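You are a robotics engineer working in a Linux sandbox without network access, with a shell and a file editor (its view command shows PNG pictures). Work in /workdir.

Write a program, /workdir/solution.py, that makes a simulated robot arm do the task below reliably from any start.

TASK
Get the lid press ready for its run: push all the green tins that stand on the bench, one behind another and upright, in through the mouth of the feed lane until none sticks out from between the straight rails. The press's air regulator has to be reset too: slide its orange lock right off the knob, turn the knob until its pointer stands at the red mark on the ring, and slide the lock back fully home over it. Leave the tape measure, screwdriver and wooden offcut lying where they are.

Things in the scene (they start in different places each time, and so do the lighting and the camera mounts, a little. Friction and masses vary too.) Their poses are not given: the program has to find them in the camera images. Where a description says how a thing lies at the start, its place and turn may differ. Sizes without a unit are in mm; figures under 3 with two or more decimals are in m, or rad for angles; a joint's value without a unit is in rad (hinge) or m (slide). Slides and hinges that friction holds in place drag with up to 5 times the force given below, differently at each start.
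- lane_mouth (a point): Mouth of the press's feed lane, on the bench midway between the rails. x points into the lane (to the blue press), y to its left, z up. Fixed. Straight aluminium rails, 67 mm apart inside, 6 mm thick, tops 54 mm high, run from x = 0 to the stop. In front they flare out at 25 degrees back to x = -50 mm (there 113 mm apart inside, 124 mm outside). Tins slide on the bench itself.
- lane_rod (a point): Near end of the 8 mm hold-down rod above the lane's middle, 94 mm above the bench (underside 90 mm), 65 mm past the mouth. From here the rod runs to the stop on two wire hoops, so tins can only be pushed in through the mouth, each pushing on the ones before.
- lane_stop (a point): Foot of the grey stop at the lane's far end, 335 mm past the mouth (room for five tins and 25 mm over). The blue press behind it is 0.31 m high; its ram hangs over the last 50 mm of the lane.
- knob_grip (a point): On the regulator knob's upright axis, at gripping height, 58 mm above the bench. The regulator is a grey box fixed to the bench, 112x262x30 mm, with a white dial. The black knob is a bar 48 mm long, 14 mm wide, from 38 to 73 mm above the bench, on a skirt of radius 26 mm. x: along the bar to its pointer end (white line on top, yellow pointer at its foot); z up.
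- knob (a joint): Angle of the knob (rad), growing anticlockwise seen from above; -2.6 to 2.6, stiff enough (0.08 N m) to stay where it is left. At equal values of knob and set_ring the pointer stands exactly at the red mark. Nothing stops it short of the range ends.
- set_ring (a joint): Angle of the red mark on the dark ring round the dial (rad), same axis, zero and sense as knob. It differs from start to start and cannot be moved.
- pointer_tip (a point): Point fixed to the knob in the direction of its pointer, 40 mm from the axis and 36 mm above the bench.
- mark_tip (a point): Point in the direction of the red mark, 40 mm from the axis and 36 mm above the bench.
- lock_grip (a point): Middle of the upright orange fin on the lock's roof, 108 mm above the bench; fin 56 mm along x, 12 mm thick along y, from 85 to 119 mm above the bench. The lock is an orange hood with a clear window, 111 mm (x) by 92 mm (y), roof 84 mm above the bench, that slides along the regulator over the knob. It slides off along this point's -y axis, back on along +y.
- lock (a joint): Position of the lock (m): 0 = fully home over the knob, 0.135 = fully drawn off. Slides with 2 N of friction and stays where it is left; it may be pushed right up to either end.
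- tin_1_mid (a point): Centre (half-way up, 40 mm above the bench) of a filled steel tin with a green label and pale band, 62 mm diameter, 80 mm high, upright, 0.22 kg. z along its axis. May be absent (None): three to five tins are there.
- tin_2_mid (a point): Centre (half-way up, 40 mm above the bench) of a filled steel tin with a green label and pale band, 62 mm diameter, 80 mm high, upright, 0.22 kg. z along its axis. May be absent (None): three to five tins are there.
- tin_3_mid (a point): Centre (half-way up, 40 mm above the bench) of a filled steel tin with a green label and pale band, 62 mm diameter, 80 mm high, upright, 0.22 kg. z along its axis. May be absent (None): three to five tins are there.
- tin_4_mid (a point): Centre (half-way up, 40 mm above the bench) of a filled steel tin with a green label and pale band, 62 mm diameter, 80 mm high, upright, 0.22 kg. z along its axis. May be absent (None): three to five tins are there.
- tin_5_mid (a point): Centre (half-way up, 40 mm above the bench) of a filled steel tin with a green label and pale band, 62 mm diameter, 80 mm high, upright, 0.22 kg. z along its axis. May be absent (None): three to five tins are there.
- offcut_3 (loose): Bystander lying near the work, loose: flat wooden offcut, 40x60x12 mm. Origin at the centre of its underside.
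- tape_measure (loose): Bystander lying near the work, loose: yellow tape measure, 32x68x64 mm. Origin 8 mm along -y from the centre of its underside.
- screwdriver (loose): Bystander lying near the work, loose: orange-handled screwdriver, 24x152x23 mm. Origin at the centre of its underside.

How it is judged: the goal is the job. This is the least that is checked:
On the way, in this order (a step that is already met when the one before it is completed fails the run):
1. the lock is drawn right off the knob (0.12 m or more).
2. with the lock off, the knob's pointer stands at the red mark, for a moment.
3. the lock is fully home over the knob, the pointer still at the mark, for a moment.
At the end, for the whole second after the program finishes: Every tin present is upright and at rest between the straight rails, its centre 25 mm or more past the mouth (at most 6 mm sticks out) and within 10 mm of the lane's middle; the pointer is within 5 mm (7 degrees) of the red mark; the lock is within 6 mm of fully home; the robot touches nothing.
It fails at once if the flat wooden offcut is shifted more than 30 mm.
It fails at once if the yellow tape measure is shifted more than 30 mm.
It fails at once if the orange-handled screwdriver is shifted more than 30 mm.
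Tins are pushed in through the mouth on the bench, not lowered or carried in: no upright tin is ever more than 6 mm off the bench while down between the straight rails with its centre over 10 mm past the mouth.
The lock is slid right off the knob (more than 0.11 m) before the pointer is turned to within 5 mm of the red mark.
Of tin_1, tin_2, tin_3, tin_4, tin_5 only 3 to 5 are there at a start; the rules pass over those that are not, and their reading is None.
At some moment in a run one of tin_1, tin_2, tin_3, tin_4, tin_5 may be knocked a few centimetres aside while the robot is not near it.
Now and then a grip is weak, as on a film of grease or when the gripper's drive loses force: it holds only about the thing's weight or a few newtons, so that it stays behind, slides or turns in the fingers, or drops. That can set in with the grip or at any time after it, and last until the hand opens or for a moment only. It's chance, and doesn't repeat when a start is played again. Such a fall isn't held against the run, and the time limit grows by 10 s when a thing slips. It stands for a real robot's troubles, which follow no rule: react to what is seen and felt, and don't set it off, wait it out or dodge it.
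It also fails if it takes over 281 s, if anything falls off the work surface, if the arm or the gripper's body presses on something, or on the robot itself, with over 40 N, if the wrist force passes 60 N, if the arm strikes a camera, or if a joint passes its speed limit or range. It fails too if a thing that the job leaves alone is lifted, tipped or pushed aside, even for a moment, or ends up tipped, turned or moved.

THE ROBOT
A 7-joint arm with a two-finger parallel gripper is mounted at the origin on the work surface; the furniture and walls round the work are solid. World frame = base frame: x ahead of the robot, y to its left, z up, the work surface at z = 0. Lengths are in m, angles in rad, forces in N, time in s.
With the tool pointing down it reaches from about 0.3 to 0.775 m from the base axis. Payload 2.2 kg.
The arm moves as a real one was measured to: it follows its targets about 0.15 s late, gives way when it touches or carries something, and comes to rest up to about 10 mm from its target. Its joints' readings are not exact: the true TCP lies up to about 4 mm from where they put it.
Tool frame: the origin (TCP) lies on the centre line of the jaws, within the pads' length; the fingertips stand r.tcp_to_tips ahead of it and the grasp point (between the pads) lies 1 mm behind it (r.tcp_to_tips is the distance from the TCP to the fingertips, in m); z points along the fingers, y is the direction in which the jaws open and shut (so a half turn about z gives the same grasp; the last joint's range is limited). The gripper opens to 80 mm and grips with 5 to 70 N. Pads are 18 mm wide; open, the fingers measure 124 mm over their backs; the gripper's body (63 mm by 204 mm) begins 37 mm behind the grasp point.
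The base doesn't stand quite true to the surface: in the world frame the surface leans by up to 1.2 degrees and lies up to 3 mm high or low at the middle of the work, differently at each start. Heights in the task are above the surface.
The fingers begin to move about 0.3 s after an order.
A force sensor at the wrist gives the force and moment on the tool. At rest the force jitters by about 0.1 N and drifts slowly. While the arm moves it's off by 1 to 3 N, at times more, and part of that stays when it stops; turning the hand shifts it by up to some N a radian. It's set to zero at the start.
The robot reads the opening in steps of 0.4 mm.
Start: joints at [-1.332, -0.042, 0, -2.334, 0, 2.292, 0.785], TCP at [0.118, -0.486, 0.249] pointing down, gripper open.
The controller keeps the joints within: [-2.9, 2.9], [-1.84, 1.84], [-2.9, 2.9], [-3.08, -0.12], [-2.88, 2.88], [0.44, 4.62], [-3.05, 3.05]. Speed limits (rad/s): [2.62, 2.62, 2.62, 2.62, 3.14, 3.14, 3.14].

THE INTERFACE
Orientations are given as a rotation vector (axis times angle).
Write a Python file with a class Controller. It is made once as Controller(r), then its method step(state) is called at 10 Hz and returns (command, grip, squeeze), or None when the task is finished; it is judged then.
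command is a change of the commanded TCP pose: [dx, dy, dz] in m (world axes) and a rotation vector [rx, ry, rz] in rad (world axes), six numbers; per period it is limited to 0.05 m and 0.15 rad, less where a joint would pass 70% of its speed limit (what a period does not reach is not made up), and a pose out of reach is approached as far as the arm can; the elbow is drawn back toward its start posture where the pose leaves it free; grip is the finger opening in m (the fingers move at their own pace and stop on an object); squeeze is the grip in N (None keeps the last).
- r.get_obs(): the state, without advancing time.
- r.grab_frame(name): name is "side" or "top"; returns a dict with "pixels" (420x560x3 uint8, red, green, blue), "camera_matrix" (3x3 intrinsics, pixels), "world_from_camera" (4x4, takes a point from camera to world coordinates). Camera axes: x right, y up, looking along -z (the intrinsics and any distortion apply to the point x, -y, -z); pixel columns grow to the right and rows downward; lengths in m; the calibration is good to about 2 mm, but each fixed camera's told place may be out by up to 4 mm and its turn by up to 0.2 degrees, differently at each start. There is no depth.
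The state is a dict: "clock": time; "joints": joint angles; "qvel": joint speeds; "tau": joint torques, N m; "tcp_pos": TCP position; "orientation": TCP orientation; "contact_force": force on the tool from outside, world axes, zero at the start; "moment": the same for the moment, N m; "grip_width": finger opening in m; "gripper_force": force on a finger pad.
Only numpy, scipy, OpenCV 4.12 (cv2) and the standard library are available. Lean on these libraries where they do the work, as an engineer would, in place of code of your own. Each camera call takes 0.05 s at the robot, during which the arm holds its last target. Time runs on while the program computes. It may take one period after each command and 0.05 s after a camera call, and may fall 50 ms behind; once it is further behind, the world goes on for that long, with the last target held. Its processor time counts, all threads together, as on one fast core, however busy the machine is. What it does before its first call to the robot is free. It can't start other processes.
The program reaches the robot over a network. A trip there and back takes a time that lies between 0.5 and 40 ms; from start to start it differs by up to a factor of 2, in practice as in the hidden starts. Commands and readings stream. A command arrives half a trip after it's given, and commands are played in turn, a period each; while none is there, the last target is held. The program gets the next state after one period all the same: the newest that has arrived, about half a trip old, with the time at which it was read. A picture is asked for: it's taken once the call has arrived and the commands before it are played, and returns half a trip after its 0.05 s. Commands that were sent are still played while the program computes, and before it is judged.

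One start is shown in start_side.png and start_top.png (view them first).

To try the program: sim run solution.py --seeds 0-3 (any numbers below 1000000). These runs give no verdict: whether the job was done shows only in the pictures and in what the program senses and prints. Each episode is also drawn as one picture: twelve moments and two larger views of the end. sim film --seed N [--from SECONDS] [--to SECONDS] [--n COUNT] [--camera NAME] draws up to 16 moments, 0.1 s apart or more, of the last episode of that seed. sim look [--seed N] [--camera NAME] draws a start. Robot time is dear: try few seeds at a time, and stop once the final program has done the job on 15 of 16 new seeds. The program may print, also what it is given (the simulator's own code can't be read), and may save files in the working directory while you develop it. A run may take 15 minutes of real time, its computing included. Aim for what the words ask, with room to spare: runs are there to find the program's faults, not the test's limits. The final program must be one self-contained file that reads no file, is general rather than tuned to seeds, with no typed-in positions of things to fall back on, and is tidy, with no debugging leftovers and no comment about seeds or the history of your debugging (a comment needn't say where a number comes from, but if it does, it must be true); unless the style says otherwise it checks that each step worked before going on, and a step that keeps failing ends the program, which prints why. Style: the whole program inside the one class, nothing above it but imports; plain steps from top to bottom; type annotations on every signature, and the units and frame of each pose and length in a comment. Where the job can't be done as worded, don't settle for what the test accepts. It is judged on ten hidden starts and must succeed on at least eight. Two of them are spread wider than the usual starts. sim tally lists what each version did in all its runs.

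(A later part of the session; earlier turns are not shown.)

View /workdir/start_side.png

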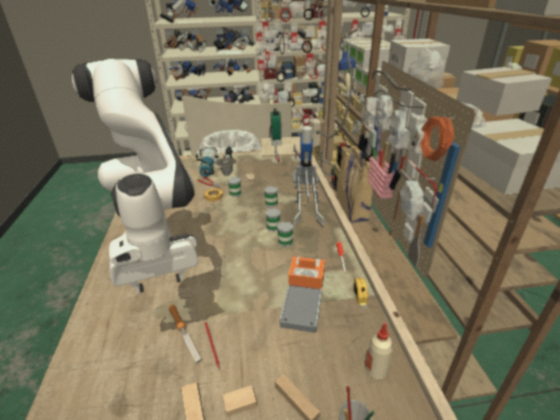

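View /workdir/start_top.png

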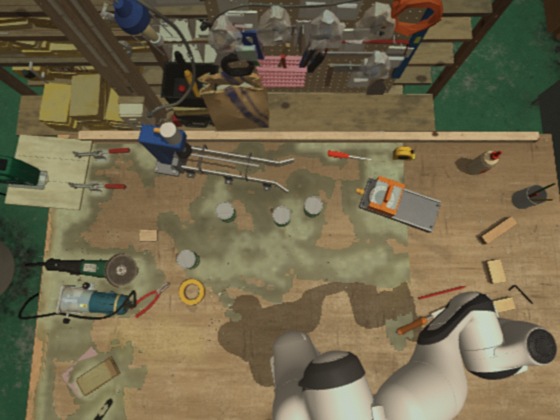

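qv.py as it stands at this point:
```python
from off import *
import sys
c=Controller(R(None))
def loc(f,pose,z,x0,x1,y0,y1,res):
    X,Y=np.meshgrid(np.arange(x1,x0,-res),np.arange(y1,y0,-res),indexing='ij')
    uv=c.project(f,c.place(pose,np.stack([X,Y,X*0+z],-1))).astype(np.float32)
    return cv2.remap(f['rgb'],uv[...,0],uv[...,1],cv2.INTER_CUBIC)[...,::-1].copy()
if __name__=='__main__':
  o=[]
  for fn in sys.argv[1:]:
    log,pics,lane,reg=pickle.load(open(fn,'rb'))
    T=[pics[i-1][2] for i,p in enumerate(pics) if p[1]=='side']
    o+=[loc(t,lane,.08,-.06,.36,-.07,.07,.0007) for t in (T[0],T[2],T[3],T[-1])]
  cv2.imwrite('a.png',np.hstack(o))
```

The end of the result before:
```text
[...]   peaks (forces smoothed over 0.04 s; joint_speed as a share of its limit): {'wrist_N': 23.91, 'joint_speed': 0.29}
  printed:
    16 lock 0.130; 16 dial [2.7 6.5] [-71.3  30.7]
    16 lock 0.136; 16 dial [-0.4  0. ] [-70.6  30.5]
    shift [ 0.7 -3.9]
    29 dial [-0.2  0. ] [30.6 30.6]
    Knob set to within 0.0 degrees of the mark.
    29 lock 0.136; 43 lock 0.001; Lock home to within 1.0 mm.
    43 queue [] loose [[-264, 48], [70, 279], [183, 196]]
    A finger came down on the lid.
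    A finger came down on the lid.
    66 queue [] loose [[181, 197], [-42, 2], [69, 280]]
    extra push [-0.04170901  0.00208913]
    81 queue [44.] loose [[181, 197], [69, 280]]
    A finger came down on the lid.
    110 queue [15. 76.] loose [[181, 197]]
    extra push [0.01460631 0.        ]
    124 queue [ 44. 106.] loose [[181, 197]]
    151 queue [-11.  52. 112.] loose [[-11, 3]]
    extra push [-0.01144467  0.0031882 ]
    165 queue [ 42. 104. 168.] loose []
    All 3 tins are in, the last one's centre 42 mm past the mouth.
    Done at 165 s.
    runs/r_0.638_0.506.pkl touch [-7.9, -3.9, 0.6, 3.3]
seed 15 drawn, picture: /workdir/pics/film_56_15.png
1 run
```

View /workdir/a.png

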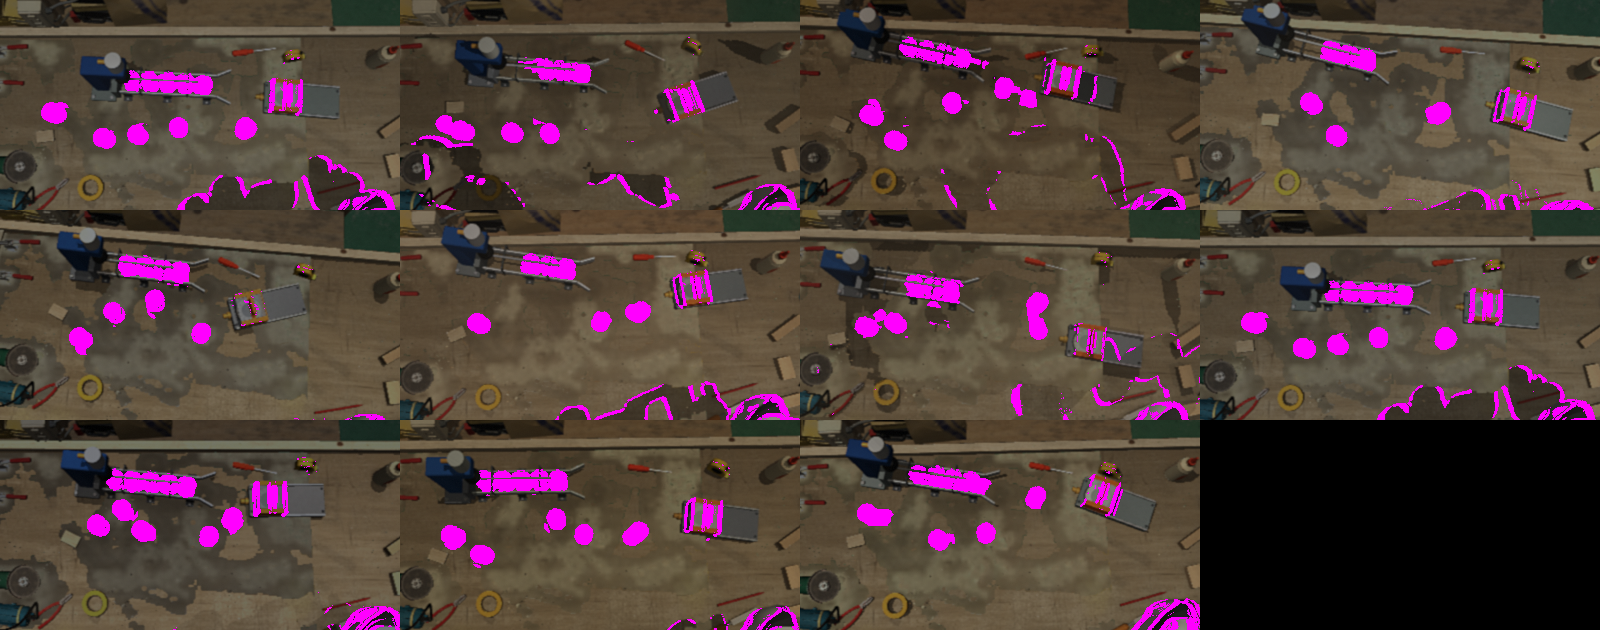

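```bash
cd /workdir; python3 - <<'E'
from qv import *
o=[]
for fn in sorted(glob.glob('runs/*.pkl')):
    log,pics,lane,reg=pickle.load(open(fn,'rb')); T=[(p[0],p[2]) for p in pics if p[1]=='top']
    f=T[0][1]; r=f['rgb'].astype(int); m=((np.minimum(r[...,0],r[...,1])-r[...,2])>70)&(r[...,1]>.7*r[...,0]); u0=c.project(f,np.array([.68,-.39,.04])).astype(int)
    sl=np.s_[u0[1]-14:u0[1]+14,u0[0]-22:u0[0]+22]
    print(fn,[(round(t),int((np.abs(g['rgb'][sl].astype(int)-h['rgb'][sl]).max(2)>14).sum())) for (t,g),(_,h) in zip(T[1:],T[:-1])])
    o.append(np.hstack([cv2.resize(g['rgb'][sl][...,::-1],None,fx=6,fy=6,interpolation=cv2.INTER_CUBIC) for g in (T[0][1],T[1][1],T[-1][1])]))
cv2.imwrite('a.png',np.vstack(o))
for k in (9,20,26):
    d=pickle.load(open('data/c%02d.pkl'%k,'rb'))['top']; print(k,np.argwhere(np.abs(d[0]['pixels'].astype(int)-d[2]['pixels']).max(2)[100:230,300:460]>14).tolist())
E
```

View /workdir/a.png

```text
runs/r_0.562_0.523.pkl [(15, 18), (15, 0), (29, 0), (29, 0), (43, 0), (43, 0), (43, 0), (71, 0), (99, 0), (113, 0), (143, 0), (158, 0), (188, 0), (221, 0)]
runs/r_0.594_0.493.pkl [(16, 10), (16, 0), (30, 0), (30, 0), (44, 0), (44, 0), (44, 0), (74, 0), (104, 0), (119, 0), (150, 0)]
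runs/r_0.637_0.582.pkl [(15, 34), (15, 0), (29, 0), (29, 0), (42, 11), (42, 0), (42, 0), (69, 0), (95, 0), (125, 0), (155, 0)]
runs/r_0.638_0.506.pkl [(16, 15), (16, 0), (29, 0), (29, 0), (43, 0), (43, 0), (43, 0), (66, 0), (81, 0), (110, 0), (124, 0), (151, 0), (165, 0)]
runs/r_0.645_0.533.pkl [(16, 71), (16, 0), (31, 0), (31, 0), (45, 52), (45, 0), (45, 0), (73, 0), (100, 0), (131, 0), (162, 0)]
runs/r_0.646_0.571.pkl [(16, 115), (16, 0), (30, 0), (30, 0), (44, 82), (44, 0), (44, 0), (67, 0), (82, 0), (109, 0), (123, 0), (152, 0), (166, 0)]
9 []
20 []
26 [[63, 92], [64, 88]]
```

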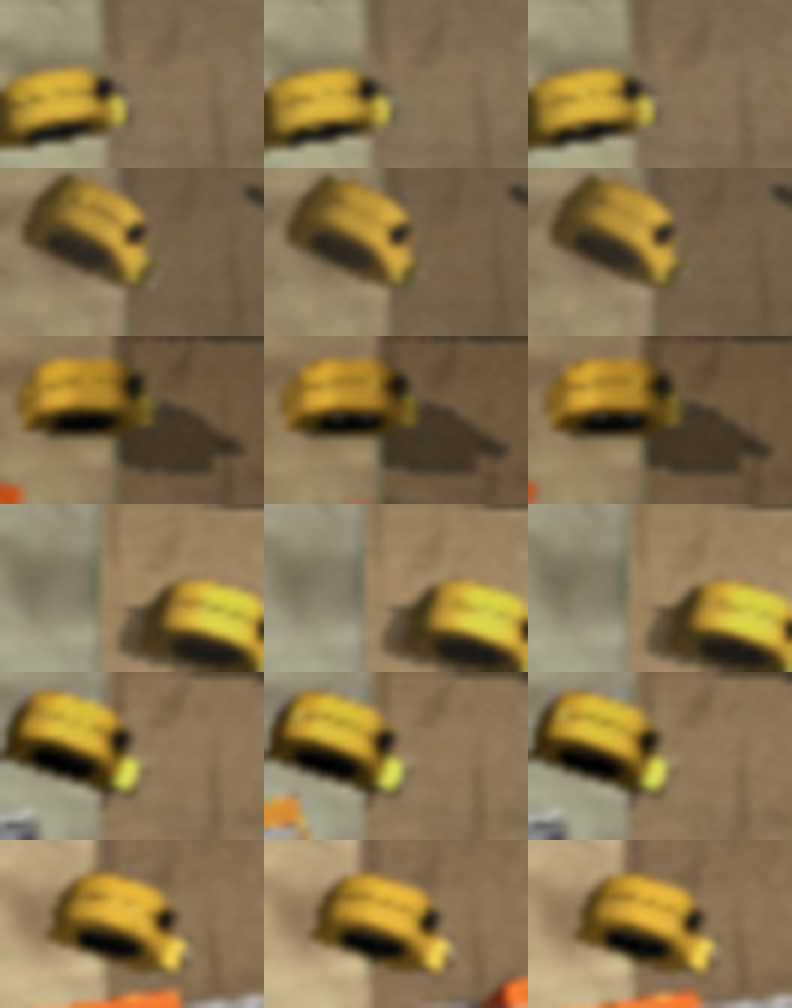

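```bash
cd /workdir; sed -n '243,275p;503,760p' solution.py; awk 'length>120' solution.py; python3 - <<'E'
import ast
t=ast.parse(open('/workdir/solution.py').read())
for n in ast.walk(t):
    if isinstance(n,ast.FunctionDef) and (n.returns is None or any(a.annotation is None and a.arg!='self' for a in n.args.args)): print('unannotated',n.name)
E
```

```text
        for _ in range(3):          # no servo: the offset found on the way down to the lid holds again
            yield from self.move(self.above(tin, self.TIN_HEIGHT + 0.028), 0.08, servo=False)
            yield from self.open_to(0.08)
            before = self.wrench()
            if not (yield from self.move(self.above(tin, self.TIN_GRIP_Z), 0.04, limit=4.5, servo=False)):
                if (yield from self.grip(0.0595, 0.065)):
                    return True
                yield from self.release(0.08)
                break
            print("A finger came down on the lid.")
            yield from self.wait(0.2, servo=False)
            tin = tin + 0.007 * across * np.sign(self.contact_offset(self.wrench() - before) @ across)
            yield from self.move(self.goal + (0, 0, 0.018), 0.08, servo=False)
        print("The tin was not gripped.")
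        return False

    def push_in(self, tin: np.ndarray) -> Generator:
        """Push a tin in through the mouth with the shut fingers; tin: its centre (x, y) in the lane frame, m."""
        behind = self.place(self.lane, (tin[0] - self.PUSH_REACH - 0.02, tin[1], 0))[:2]     # m, world
        end = self.place(self.lane, (self.PUSHED_X - self.PUSH_REACH, 0, 0))[:2]             # m, world
        over_lids = self.TIN_HEIGHT + 0.025                                                  # m
        if self.goal[2] > self.TRAVEL_Z:
            yield from self.travel(behind, self.reachable_yaw(self.lane[2], behind))
        else:
            yield from self.move(self.above(self.goal[:2], over_lids), 0.10)
        self.opening = 0.0
        yield from self.move(self.above(behind, over_lids), 0.10)
        yield from self.wait(0.3)
        if (yield from self.move(self.above(behind, self.PUSH_Z), 0.06, limit=6)):
            print("There is no room behind the tin.")
            return
        yield from self.move(self.above(end, self.PUSH_Z), 0.045, limit=25)
        ahead = np.array([np.cos(self.lane[2]), np.sin(self.lane[2]), 0])
    @staticmethod
    def contact_offset(wrench: np.ndarray) -> np.ndarray:
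        """World (x, y) offset, m, from the tool's axis of the fingertip contact that causes this wrench."""
        lever = 0.175               # m, sensor to fingertips, from measured moments
        fx, fy, fz, mx, my, _ = wrench
        return np.array([-my - lever * fx, mx - lever * fy]) / max(fz, 1.0)

    # ------------------------------------------------------------------ seeing

    def picture(self, camera: str) -> dict:
        """A frame's pixels, its eye point (m, world) and the matrix from world (x, y) and height, m, to pixels."""
        frame = self.r.grab_frame(camera)
        world_from_camera = np.array(frame["world_from_camera"])
        if camera == "top":
            world_from_camera[:2, 3] += self.camera_shift
        world_from_bench = np.eye(4)
        world_from_bench[2, [0, 1, 3]] = self.bench_plane()
        view = np.diag([1, -1, -1]) @ np.linalg.inv(world_from_camera)[:3] @ world_from_bench
        return {"rgb": frame["pixels"].astype(np.float32), "eye": world_from_camera[:3, 3],
                "projection": frame["camera_matrix"] @ view}

    def find_lane(self, top: dict) -> np.ndarray:
        """The lane's pose, from the bright tops of its rails."""
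        blue = top["rgb"][..., 2]
        ridges = np.minimum(cv2.morphologyEx(blue, cv2.MORPH_TOPHAT, np.ones((5, 5), np.uint8)), 60)
        rails = self.rails(0.25)
        weights = np.where(rails[:, 0] < 0, 3.0, 1.0)
        weights /= weights.sum()
        pose = self.search(top, ridges, rails, weights, np.radians(np.arange(0, 360, 2)))
        pose = self.refine(lambda p: self.sample(top, blue, self.place(p, rails)) @ weights, pose, (0.003, 0.003, 0.01))
        if np.mean(self.sample(top, ridges, self.place(pose, rails)) > 15) < 0.65:
            raise RuntimeError("the lane is not in sight")
        return pose

    def roof_pattern(self) -> tuple[np.ndarray, np.ndarray]:
        """Points on and round the lock's roof (m, lock frame) and weights: + on its orange H, - off it."""
        points = self.patch(-0.066, 0.066, -0.056, 0.056, self.ROOF_Z, 0.002)
        x, y = np.abs(points[:, :2]).T
        orange = (x < 0.0555) & (y < 0.0465) & ((x > 0.039) | (y < 0.009))
        weights = orange - orange.mean()
        return points, weights / np.linalg.norm(weights)

    def roof_match(self, top: dict, warmth: np.ndarray, pattern: tuple, pose: ArrayLike) -> float:
        """Correlation, up to 1, of the picture with the lock's roof at this pose."""
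        values = self.sample(top, warmth, self.place(pose, pattern[0]))
        return float(values @ pattern[1] / (np.linalg.norm(values - values.mean()) + 1e-6))

    def find_regulator(self, top: dict) -> np.ndarray:
        """The regulator's pose if the lock is at home, from the lock's roof and the bright guides it slides on."""
        warmth, pattern = self.warmth(top), self.roof_pattern()
        blue = top["rgb"][..., 2]
        pose = self.search(top, warmth, *pattern, np.radians(np.arange(0, 180, 6)))
        pose = self.refine(lambda p: self.roof_match(top, warmth, pattern, p), pose, (0.003, 0.003, 0.05))
        if self.roof_match(top, warmth, pattern, pose) < 0.5:
            raise RuntimeError("the lock is not in sight")
        plate = self.patch(-0.04, 0.04, -0.175, -0.11, 0.03)           # m, the bare grey end of the box
        pose = min((pose, pose + (0, 0, np.pi)), key=lambda p: self.sample(top, warmth, self.place(p, plate)).mean())
        guides = np.vstack([self.patch(x, x, -0.18, -0.07, 0.036) for x in (-0.053, 0.053)])
        return self.refine(lambda p: self.roof_match(top, warmth, pattern, p)
                           + self.sample(top, blue, self.place(p, guides)).mean() / 300, pose, (0.001, 0.001, 0.02))

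    def lock_position(self, top: dict) -> float:
        """How far the lock is drawn off, m."""
        warmth, pattern = self.warmth(top), self.roof_pattern()
        positions = np.arange(-0.01, self.LOCK_TRAVEL + 0.01, 0.0005)
        roofs = [self.place(self.regulator, (0, self.ROOF_Y - position, 0))[:2] for position in positions]
        matches = [self.roof_match(top, warmth, pattern, (*roof, self.regulator[2])) for roof in roofs]
        if max(matches) < 0.4:
            raise RuntimeError("the lock is not in sight")
        return float(positions[np.argmax(matches)])

    def read_dial(self, top: dict) -> tuple[np.ndarray, float, float]:
        """The knob's axis (world x, y; m) and the angles of pointer and red mark (rad, regulator frame).

        A drawing of the dial and knob is fitted to the picture; the colour of each part is left free.
        The yellow pointer, unless the bar hides it, and the red mark then give the exact angles.
        """
        size, zoom = 44, 8          # pixels of the picture compared; the drawing is this much finer
        dial_z = 0.033              # m
        red, green, blue = np.moveaxis(top["rgb"], 2, 0)
        white_band = np.vstack([self.circle(radius, dial_z) for radius in (0.029, 0.035, 0.041)])
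        axis = max(self.place(self.regulator, self.patch(0, 0, -0.01, 0.03, 0, 0.001)),
                   key=lambda centre: self.sample(top, green, centre + white_band).mean())
        corner = np.rint(self.project(top, axis + (0, 0, dial_z))).astype(int) - size // 2
        rim = self.project(top, axis + self.circle(0.05, dial_z)) - corner
        window = cv2.fillConvexPoly(np.zeros((size, size), np.uint8), np.rint(rim).astype(np.int32), 1) > 0
        seen = top["rgb"][corner[1]:corner[1] + size, corner[0]:corner[0] + size][window]

        def box(x0: float, x1: float, half_width: float, z0: float, z1: float) -> np.ndarray:
            return np.array([(x, y, z) for x in (x0, x1) for y in (-half_width, half_width) for z in (z0, z1)])

        # Each part: its corners (m, x toward the pointer or the mark), its paint, whether it turns with the knob.
        parts = [(self.circle(0.045, dial_z), 1, False),                               # white dial
                 (box(0.039, 0.049, 0.0045, 0.034, 0.036), 2, False),                  # red mark
                 (box(0.02, 0.04, 0.003, 0.034, 0.037), 3, True),                      # yellow pointer
                 (np.vstack([self.circle(0.025, z) for z in (dial_z, 0.038)]), 4, False),      # skirt
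                 (box(-0.024, 0.024, 0.007, 0.038, 0.073), 4, True),                   # bar
                 (box(0.003, 0.023, 0.0018, 0.073, 0.073), 5, True)]                   # white line

        def misfit(x: float, y: float, pointer: float, mark: float) -> float:
            drawing = np.zeros((size * zoom, size * zoom), np.uint8)
            for corners, paint, on_knob in parts:
                pose = (x, y, self.regulator[2] + (pointer if on_knob else mark))
                pixels = (self.project(top, self.place(pose, corners)) - corner + 0.5) * zoom - 0.5
                cv2.fillConvexPoly(drawing, cv2.convexHull(np.rint(pixels * 16).astype(np.int32)), paint, shift=4)
            layers = [cv2.resize(np.float32(drawing == paint), (size, size), interpolation=cv2.INTER_AREA)
                      for paint in range(6)]
            shares = np.column_stack([cv2.GaussianBlur(layer, (5, 5), 0.7)[window] for layer in layers])
            painted = shares @ np.column_stack([optimize.nnls(shares, channel)[0] for channel in seen.T])
            sums = np.zeros((size, size, 2))
            sums[window] = np.column_stack([(seen * painted).sum(axis=1), (painted ** 2).sum(axis=1)])
            sums = cv2.GaussianBlur(sums, (0, 0), 3)[window]
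            light = sums[:, :1] / (sums[:, 1:] + 1)                    # follows shadows that lie across the dial
            return float(np.mean((light * painted - seen) ** 2))

        def bearing(colour: np.ndarray, xy: ArrayLike, radii: tuple[float, float], angles: np.ndarray) -> float | None:
            spot = self.patch(*radii, 0, 0, 0.036, 0.0015)             # m, out from the axis at world xy
            spots = np.array([self.place((*xy, self.regulator[2] + angle), spot) for angle in angles])
            strength = self.sample(top, colour, spots).mean(axis=1)
            strength -= np.median(strength)
            if strength.max() < 10:
                return None
            return float(np.average(angles, weights=np.maximum(strength - strength.max() / 2, 0)))

        redness = np.maximum(red - np.maximum(green, blue) - 25, 0)
        scale = np.radians(np.arange(-175, 176))
        mark = bearing(redness, axis[:2], (0.039, 0.049), scale)
        if mark is None:
            raise RuntimeError("the red mark is not in sight")
        pointer = min(np.radians(np.arange(-156, 157, 8)), key=lambda angle: misfit(*axis[:2], angle, mark))
        x, y, pointer = self.refine(lambda p: -misfit(*p, mark), (*axis[:2], pointer), (0.001, 0.001, 0.08))
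        if misfit(x, y, pointer, mark) > 0.3 * seen.var():
            raise RuntimeError("the dial cannot be read")
        yellow = bearing((red + green) / 2 - blue, (x, y), (0.028, 0.037), pointer + np.radians(np.arange(-25, 26)))
        return np.array([x, y]), yellow or float(pointer), bearing(redness, (x, y), (0.039, 0.049), scale) or mark

    def find_loose_tins(self, top: dict, side: dict) -> list[np.ndarray]:
        """World (x, y), m, of each upright tin outside the straight rails: a round steel lid on a green wall."""
        cell = 0.003                # m
        grid = self.work_grid(self.TIN_HEIGHT, cell)
        flat = np.array([self.sample(top, cue, grid) for cue in self.steel_cues(top)])

        def shifted(offset: np.ndarray) -> np.ndarray:
            return np.roll(flat, -np.rint(offset[:2] / cell).astype(int), axis=(1, 2))

        steps = [(shifted(0.025 * spoke) - shifted(0.037 * spoke)).max(axis=0) for spoke in self.circle(1.0, 0)[::2]]
        roundness = cv2.GaussianBlur(np.clip(steps, -1, 1).mean(axis=0), (0, 0), 0.7)
        peaks = (roundness > 0.7) & (roundness == ndimage.maximum_filter(roundness, 15))
        greens = [(frame, self.greenness(frame)) for frame in (top, side)]
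        tins: list[np.ndarray] = []
        for xy, lid in sorted(zip(grid[peaks][:, :2], roundness[peaks]), key=lambda peak: -peak[1]):
            x, y = self.unplace(self.lane, xy)
            if (x > 0 and abs(y) < 0.05) or any(np.linalg.norm(xy - tin) < 0.05 for tin in tins):
                continue
            wall = sum(self.wall_colour(frame, green, xy, 0.01) for frame, green in greens)
            if wall > (-0.01 if lid > 0.975 else 0.04):                # a perfect lid needs less green
                tins.append(self.centre_lid(top, xy))
        return tins

    def find_queue(self, top: dict) -> np.ndarray:
        """Lane x, m, of the centre of each tin between the straight rails, nearest the mouth first."""
        xs = np.arange(-0.04, 0.33, 0.002)
        centres = self.place(self.lane, np.column_stack([xs, 0 * xs, np.full(len(xs), self.TIN_HEIGHT)]))
        turns = self.lane[2] + self.near_side() * np.radians(np.arange(30, 151, 10))   # where the wall shows
        spokes = np.column_stack([np.cos(turns), np.sin(turns), 0 * turns])
        pale = self.steel_cues(top)[0]
        lid, wall = (self.sample(top, pale, centres[:, None] + radius * spokes) for radius in (0.026, 0.035))
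        rims = ndimage.gaussian_filter1d(np.clip((lid - wall) / 3, -1, 1).mean(axis=1), 1.5)
        green = self.greenness(top)
        found = [i for i in signal.find_peaks(rims, height=0.3, distance=25)[0]
                 if self.wall_colour(top, green, centres[i, :2], 0.058) > -0.012]
        queue = xs[found]
        if len(queue):
            queue[0] = self.unplace(self.lane, self.centre_lid(top, centres[found[0], :2]))[0]
        return queue

    def wall_colour(self, frame: dict, image: np.ndarray, xy: np.ndarray, lowest: float) -> float:
        """Mean of the image over the wall that a tin at world (x, y) turns to this camera, from height lowest up; m."""
        toward = frame["eye"][:2] - xy
        bearings, heights = np.meshgrid(np.arctan2(toward[1], toward[0]) + np.linspace(-0.9, 0.9, 7),
                                        np.arange(lowest, 0.07, 0.005))
        wall = np.stack([xy[0] + self.TIN_RADIUS * np.cos(bearings), xy[1] + self.TIN_RADIUS * np.sin(bearings),
                         heights], axis=-1)
        return float(self.sample(frame, image, wall).mean())

    def centre_lid(self, top: dict, xy: np.ndarray) -> np.ndarray:
        """The exact world (x, y), m, of the lid seen near xy."""
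        cues = self.steel_cues(top)
        rings = np.array([self.circle(radius, self.TIN_HEIGHT) for radius in (0.028, 0.0295, 0.0325, 0.034)])

        def rim_contrast(centre: np.ndarray) -> float:
            steps = [np.array([1, 1, -1, -1]) @ self.sample(top, cue, rings + (*centre, 0)) for cue in cues]
            return float(np.mean(np.sqrt(np.maximum(np.max(steps, axis=0), 0))))

        start = max(xy + self.patch(-0.012, 0.012, -0.012, 0.012, 0, 0.003)[:, :2], key=rim_contrast)
        return self.refine(rim_contrast, start, (0.001, 0.001))

    # ------------------------------------------------------------------ picture tools

    @staticmethod
    def warmth(frame: dict) -> np.ndarray:
        """High on orange, zero on grey."""
        rgb = frame["rgb"]
        return np.minimum((rgb[..., 0] - rgb[..., 2]) / (rgb.sum(axis=2) + 30), 0.45)

    @staticmethod
    def steel_cues(frame: dict) -> list[np.ndarray]:
        """Two images that step up by 1 or more from bench to lid: paleness, and greyness, which holds in shadow."""
        red, _, blue = np.moveaxis(np.log(frame["rgb"] + 10), 2, 0)
        return [blue / 0.15, np.minimum(blue - red, 0.05) / 0.1]

    @staticmethod
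    def greenness(frame: dict) -> np.ndarray:
        """Positive on green, negative on the bench."""
        red, green, blue = np.moveaxis(frame["rgb"], 2, 0)
        return (green - np.maximum(red, blue)) / (red + green + blue + 20)

    @staticmethod
    def project(frame: dict, points: np.ndarray) -> np.ndarray:
        """Pixel (column, row) of world points, m."""
        image = points @ frame["projection"][:, :3].T + frame["projection"][:, 3]
        return image[..., :2] / image[..., 2:]

    def sample(self, frame: dict, image: np.ndarray, points: np.ndarray) -> np.ndarray:
        """The image's values where this camera sees the world points, m."""
        pixels = self.project(frame, points)
        return ndimage.map_coordinates(image, [pixels[..., 1], pixels[..., 0]], order=1, mode="nearest")

    def search(self, frame: dict, image: np.ndarray, points: np.ndarray, weights: np.ndarray,
               yaws: np.ndarray) -> np.ndarray:
        """The pose at which a level pattern (points, m, in its own frame) gathers most from the image."""
        cell = 0.004                # m
        grid = self.work_grid(points[0, 2], cell)
        flat = self.sample(frame, image, grid)
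        best_score, best_pose = -np.inf, np.zeros(3)
        for yaw in yaws:
            cells = np.rint(self.place((0, 0, yaw), points)[:, :2] / cell).astype(int)
            first = np.minimum(cells.min(axis=0), 0)
            kernel = np.zeros(np.maximum(cells.max(axis=0), 0) - first + 1, np.float32)
            np.add.at(kernel, tuple((cells - first).T), weights)
            scores = cv2.filter2D(flat, -1, kernel, anchor=(int(-first[1]), int(-first[0])))
            _, score, _, (column, row) = cv2.minMaxLoc(scores)
            if score > best_score:
                best_score, best_pose = score, np.array([*grid[row, column, :2], yaw])
        return best_pose

    @staticmethod
    def refine(score: Callable[[np.ndarray], float], start: ArrayLike, steps: ArrayLike) -> np.ndarray:
        """The parameters near start with the highest score; steps: a first step for each."""
        options = {"initial_simplex": np.vstack([np.zeros(len(steps)), np.eye(len(steps))]),
                   "xatol": 0.04, "fatol": np.inf, "maxfev": 200}
        found = optimize.minimize(lambda p: -score(start + p * steps), np.zeros(len(steps)),
                                  method="Nelder-Mead", options=options)
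        return start + found.x * steps

    # ------------------------------------------------------------------ geometry

    @staticmethod
```

```bash
cd /workdir; sim run solution.py --seeds 100-107
```

```text
seed 100: ran (129.6 s, 1.27 s of it while the program computed)
  peaks (forces smoothed over 0.04 s; joint_speed as a share of its limit): {'wrist_N': 26.71, 'joint_speed': 0.35}
  printed:
    Knob set to within 1.1 degrees of the mark.
    Lock home to within 0.5 mm.
    All 3 tins are in, the last one's centre 41 mm past the mouth.
    Done at 128 s.
seed 101: ran (153.21 s, 1.21 s of it while the program computed)
  peaks (forces smoothed over 0.04 s; joint_speed as a share of its limit): {'wrist_N': 28.23, 'joint_speed': 0.46}
  printed:
    Knob set to within 1.9 degrees of the mark.
    Lock home to within 0.5 mm.
    All 4 tins are in, the last one's centre 42 mm past the mouth.
    Done at 152 s.
seed 102: ran (131.42 s, 1.5 s of it while the program computed)
  peaks (forces smoothed over 0.04 s; joint_speed as a share of its limit): {'wrist_N': 23.76, 'joint_speed': 0.44}
  printed:
    Knob set to within 0.5 degrees of the mark.
    Lock home to within 0.0 mm.
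    All 3 tins are in, the last one's centre 44 mm past the mouth.
    Done at 130 s.
seed 103: ran (127.27 s, 1.05 s of it while the program computed)
  peaks (forces smoothed over 0.04 s; joint_speed as a share of its limit): {'wrist_N': 23.77, 'joint_speed': 0.34}
  printed:
    Knob set to within 0.8 degrees of the mark.
    Lock home to within 0.5 mm.
    All 3 tins are in, the last one's centre 45 mm past the mouth.
    Done at 126 s.
seed 104: ran (154.79 s, 1.18 s of it while the program computed)
  peaks (forces smoothed over 0.04 s; joint_speed as a share of its limit): {'wrist_N': 26.31, 'joint_speed': 0.33}
  printed:
    Knob set to within 0.4 degrees of the mark.
    Lock home to within 0.5 mm.
    All 4 tins are in, the last one's centre 43 mm past the mouth.
    Done at 153 s.
seed 105: ran (187.62 s, 0.94 s of it while the program computed)
  peaks (forces smoothed over 0.04 s; joint_speed as a share of its limit): {'wrist_N': 24.33, 'joint_speed': 0.42}
  printed:
    Knob set to within 0.7 degrees of the mark.
    Lock home to within 0.5 mm.
    All 5 tins are in, the last one's centre 45 mm past the mouth.
    Done at 186 s.
seed 106: ran (186.82 s, 0.99 s of it while the program computed)
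  peaks (forces smoothed over 0.04 s; joint_speed as a share of its limit): {'wrist_N': 27.92, 'joint_speed': 0.41}
  printed:
    Knob set to within 1.8 degrees of the mark.
    Lock home to within 1.5 mm.
    All 5 tins are in, the last one's centre 42 mm past the mouth.
    Done at 185 s.
seed 107: ran (155.15 s, 0.86 s of it while the program computed)
  peaks (forces smoothed over 0.04 s; joint_speed as a share of its limit): {'wrist_N': 24.79, 'joint_speed': 0.28}
  printed:
    Knob set to within 0.5 degrees of the mark.
    Lock home to within 0.5 mm.
    All 4 tins are in, the last one's centre 43 mm past the mouth.
    Done at 154 s.
seed 100 drawn, picture: /workdir/pics/film_65_100.png
seed 101 drawn, picture: /workdir/pics/film_65_101.png
seed 102 drawn, picture: /workdir/pics/film_65_102.png
seed 103 drawn, picture: /workdir/pics/film_65_103.png
seed 104 drawn, picture: /workdir/pics/film_65_104.png
seed 105 drawn, picture: /workdir/pics/film_65_105.png
seed 106 drawn, picture: /workdir/pics/film_65_106.png
seed 107 drawn, picture: /workdir/pics/film_65_107.png
8 run
```

```bash
cd /workdir; sim run solution.py --seeds 108-115; sim tally | tail -8; python3 - <<'E'
import cv2,glob,numpy as np
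o=[]
for s in range(100,116):
    im=cv2.imread(glob.glob('pics/film_*_%d.png'%s)[0]); t=im[675+105:675+335,70:540].copy(); cv2.putText(t,str(s),(5,220),0,.6,(255,255,255),2); o.append(t)
cv2.imwrite('a.png',np.vstack([np.hstack(o[i:i+4]) for i in range(0,16,4)]))
E
```

View /workdir/a.png

```text
seed 108: ran (159.06 s, 1.06 s of it while the program computed)
  peaks (forces smoothed over 0.04 s; joint_speed as a share of its limit): {'wrist_N': 25.46, 'joint_speed': 0.33}
  printed:
    Knob set to within 0.4 degrees of the mark.
    Lock home to within 0.0 mm.
    All 4 tins are in, the last one's centre 42 mm past the mouth.
    Done at 158 s.
seed 109: ran (176.26 s, 1.21 s of it while the program computed)
  peaks (forces smoothed over 0.04 s; joint_speed as a share of its limit): {'wrist_N': 27.34, 'joint_speed': 0.3}
  printed:
    Knob set to within 0.8 degrees of the mark.
    Lock home to within 1.5 mm.
    The tin slipped out of the fingers.
    Stopped at 175 s: only 4 of 5 tins are in the lane; the rest cannot be found upright or fed
seed 110: ran (156.52 s, 1.09 s of it while the program computed)
  peaks (forces smoothed over 0.04 s; joint_speed as a share of its limit): {'wrist_N': 25.01, 'joint_speed': 0.41}
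  printed:
    Knob set to within 0.4 degrees of the mark.
    Lock home to within 1.5 mm.
    All 4 tins are in, the last one's centre 43 mm past the mouth.
    Done at 155 s.
seed 111: ran (133.34 s, 1.32 s of it while the program computed)
  peaks (forces smoothed over 0.04 s; joint_speed as a share of its limit): {'wrist_N': 27.67, 'joint_speed': 0.32}
  printed:
    Knob set to within 0.7 degrees of the mark.
    Lock home to within 1.0 mm.
    All 3 tins are in, the last one's centre 42 mm past the mouth.
    Done at 132 s.
seed 112: ran (174.93 s, 1.24 s of it while the program computed)
  peaks (forces smoothed over 0.04 s; joint_speed as a share of its limit): {'wrist_N': 26.84, 'joint_speed': 0.34}
  printed:
    Knob set to within 1.5 degrees of the mark.
    Lock home to within 1.0 mm.
    The tin slipped out of the fingers.
    All 4 tins are in, the last one's centre 45 mm past the mouth.
    Done at 174 s.
seed 113: ran (136.02 s, 1.19 s of it while the program computed)
  peaks (forces smoothed over 0.04 s; joint_speed as a share of its limit): {'wrist_N': 26.35, 'joint_speed': 0.41}
  printed:
    Knob set to within 0.6 degrees of the mark.
    Lock home to within 0.5 mm.
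    All 3 tins are in, the last one's centre 45 mm past the mouth.
    Done at 135 s.
seed 114: ran (175.33 s, 1.06 s of it while the program computed)
  peaks (forces smoothed over 0.04 s; joint_speed as a share of its limit): {'wrist_N': 25.08, 'joint_speed': 0.43}
  printed:
    Knob set to within 0.7 degrees of the mark.
    Lock home to within 1.0 mm.
    The tin slipped out of the fingers.
    All 4 tins are in, the last one's centre 43 mm past the mouth.
    Done at 174 s.
seed 115: ran (218.39 s, 1.21 s of it while the program computed)
  peaks (forces smoothed over 0.04 s; joint_speed as a share of its limit): {'wrist_N': 26.7, 'joint_speed': 0.45}
  printed:
    Knob set to within 0.3 degrees of the mark.
    Lock home to within 0.5 mm.
    The tin slipped out of the fingers.
    The tin slipped out of the fingers.
    All 5 tins are in, the last one's centre 42 mm past the mouth.
    Done at 217 s.
seed 108 drawn, picture: /workdir/pics/film_73_108.png
seed 109 drawn, picture: /workdir/pics/film_73_109.png
seed 110 drawn, picture: /workdir/pics/film_73_110.png
seed 111 drawn, picture: /workdir/pics/film_73_111.png
seed 112 drawn, picture: /workdir/pics/film_73_112.png
seed 113 drawn, picture: /workdir/pics/film_73_113.png
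seed 114 drawn, picture: /workdir/pics/film_73_114.png
seed 115 drawn, picture: /workdir/pics/film_73_115.png
8 run
version 4, dev.py: 1 runs, on seeds 1; peak wrist force 22 N, highest fall 0 mm, largest shift of a thing to be left alone 1 mm
version 5, dev.py: 1 runs, on seeds 1; peak wrist force 20 N, highest fall 0 mm, largest shift of a thing to be left alone 1 mm
version 6, dev.py: 1 runs, on seeds 1; peak wrist force 20 N, highest fall 0 mm, largest shift of a thing to be left alone 1 mm
version 7, dev.py: 2 runs, on seeds 1-2; peak wrist force 21 N, highest fall 0 mm, largest shift of a thing to be left alone 1 mm
version 8, dev.py: 4 runs, on seeds 23-26; peak wrist force 24 N, highest fall 9 mm, largest shift of a thing to be left alone 1 mm
version 9, dev.py: 4 runs, on seeds 9,20,23,26; peak wrist force 29 N, highest fall 0 mm, largest shift of a thing to be left alone 1 mm
version 10, dev.py: 2 runs, on seeds 10,15; peak wrist force 26 N, highest fall 0 mm, largest shift of a thing to be left alone 1 mm
version 11, solution.py as it stands: 16 runs, on seeds 100-115; peak wrist force 28 N, highest fall 8 mm, largest shift of a thing to be left alone 1 mm
```

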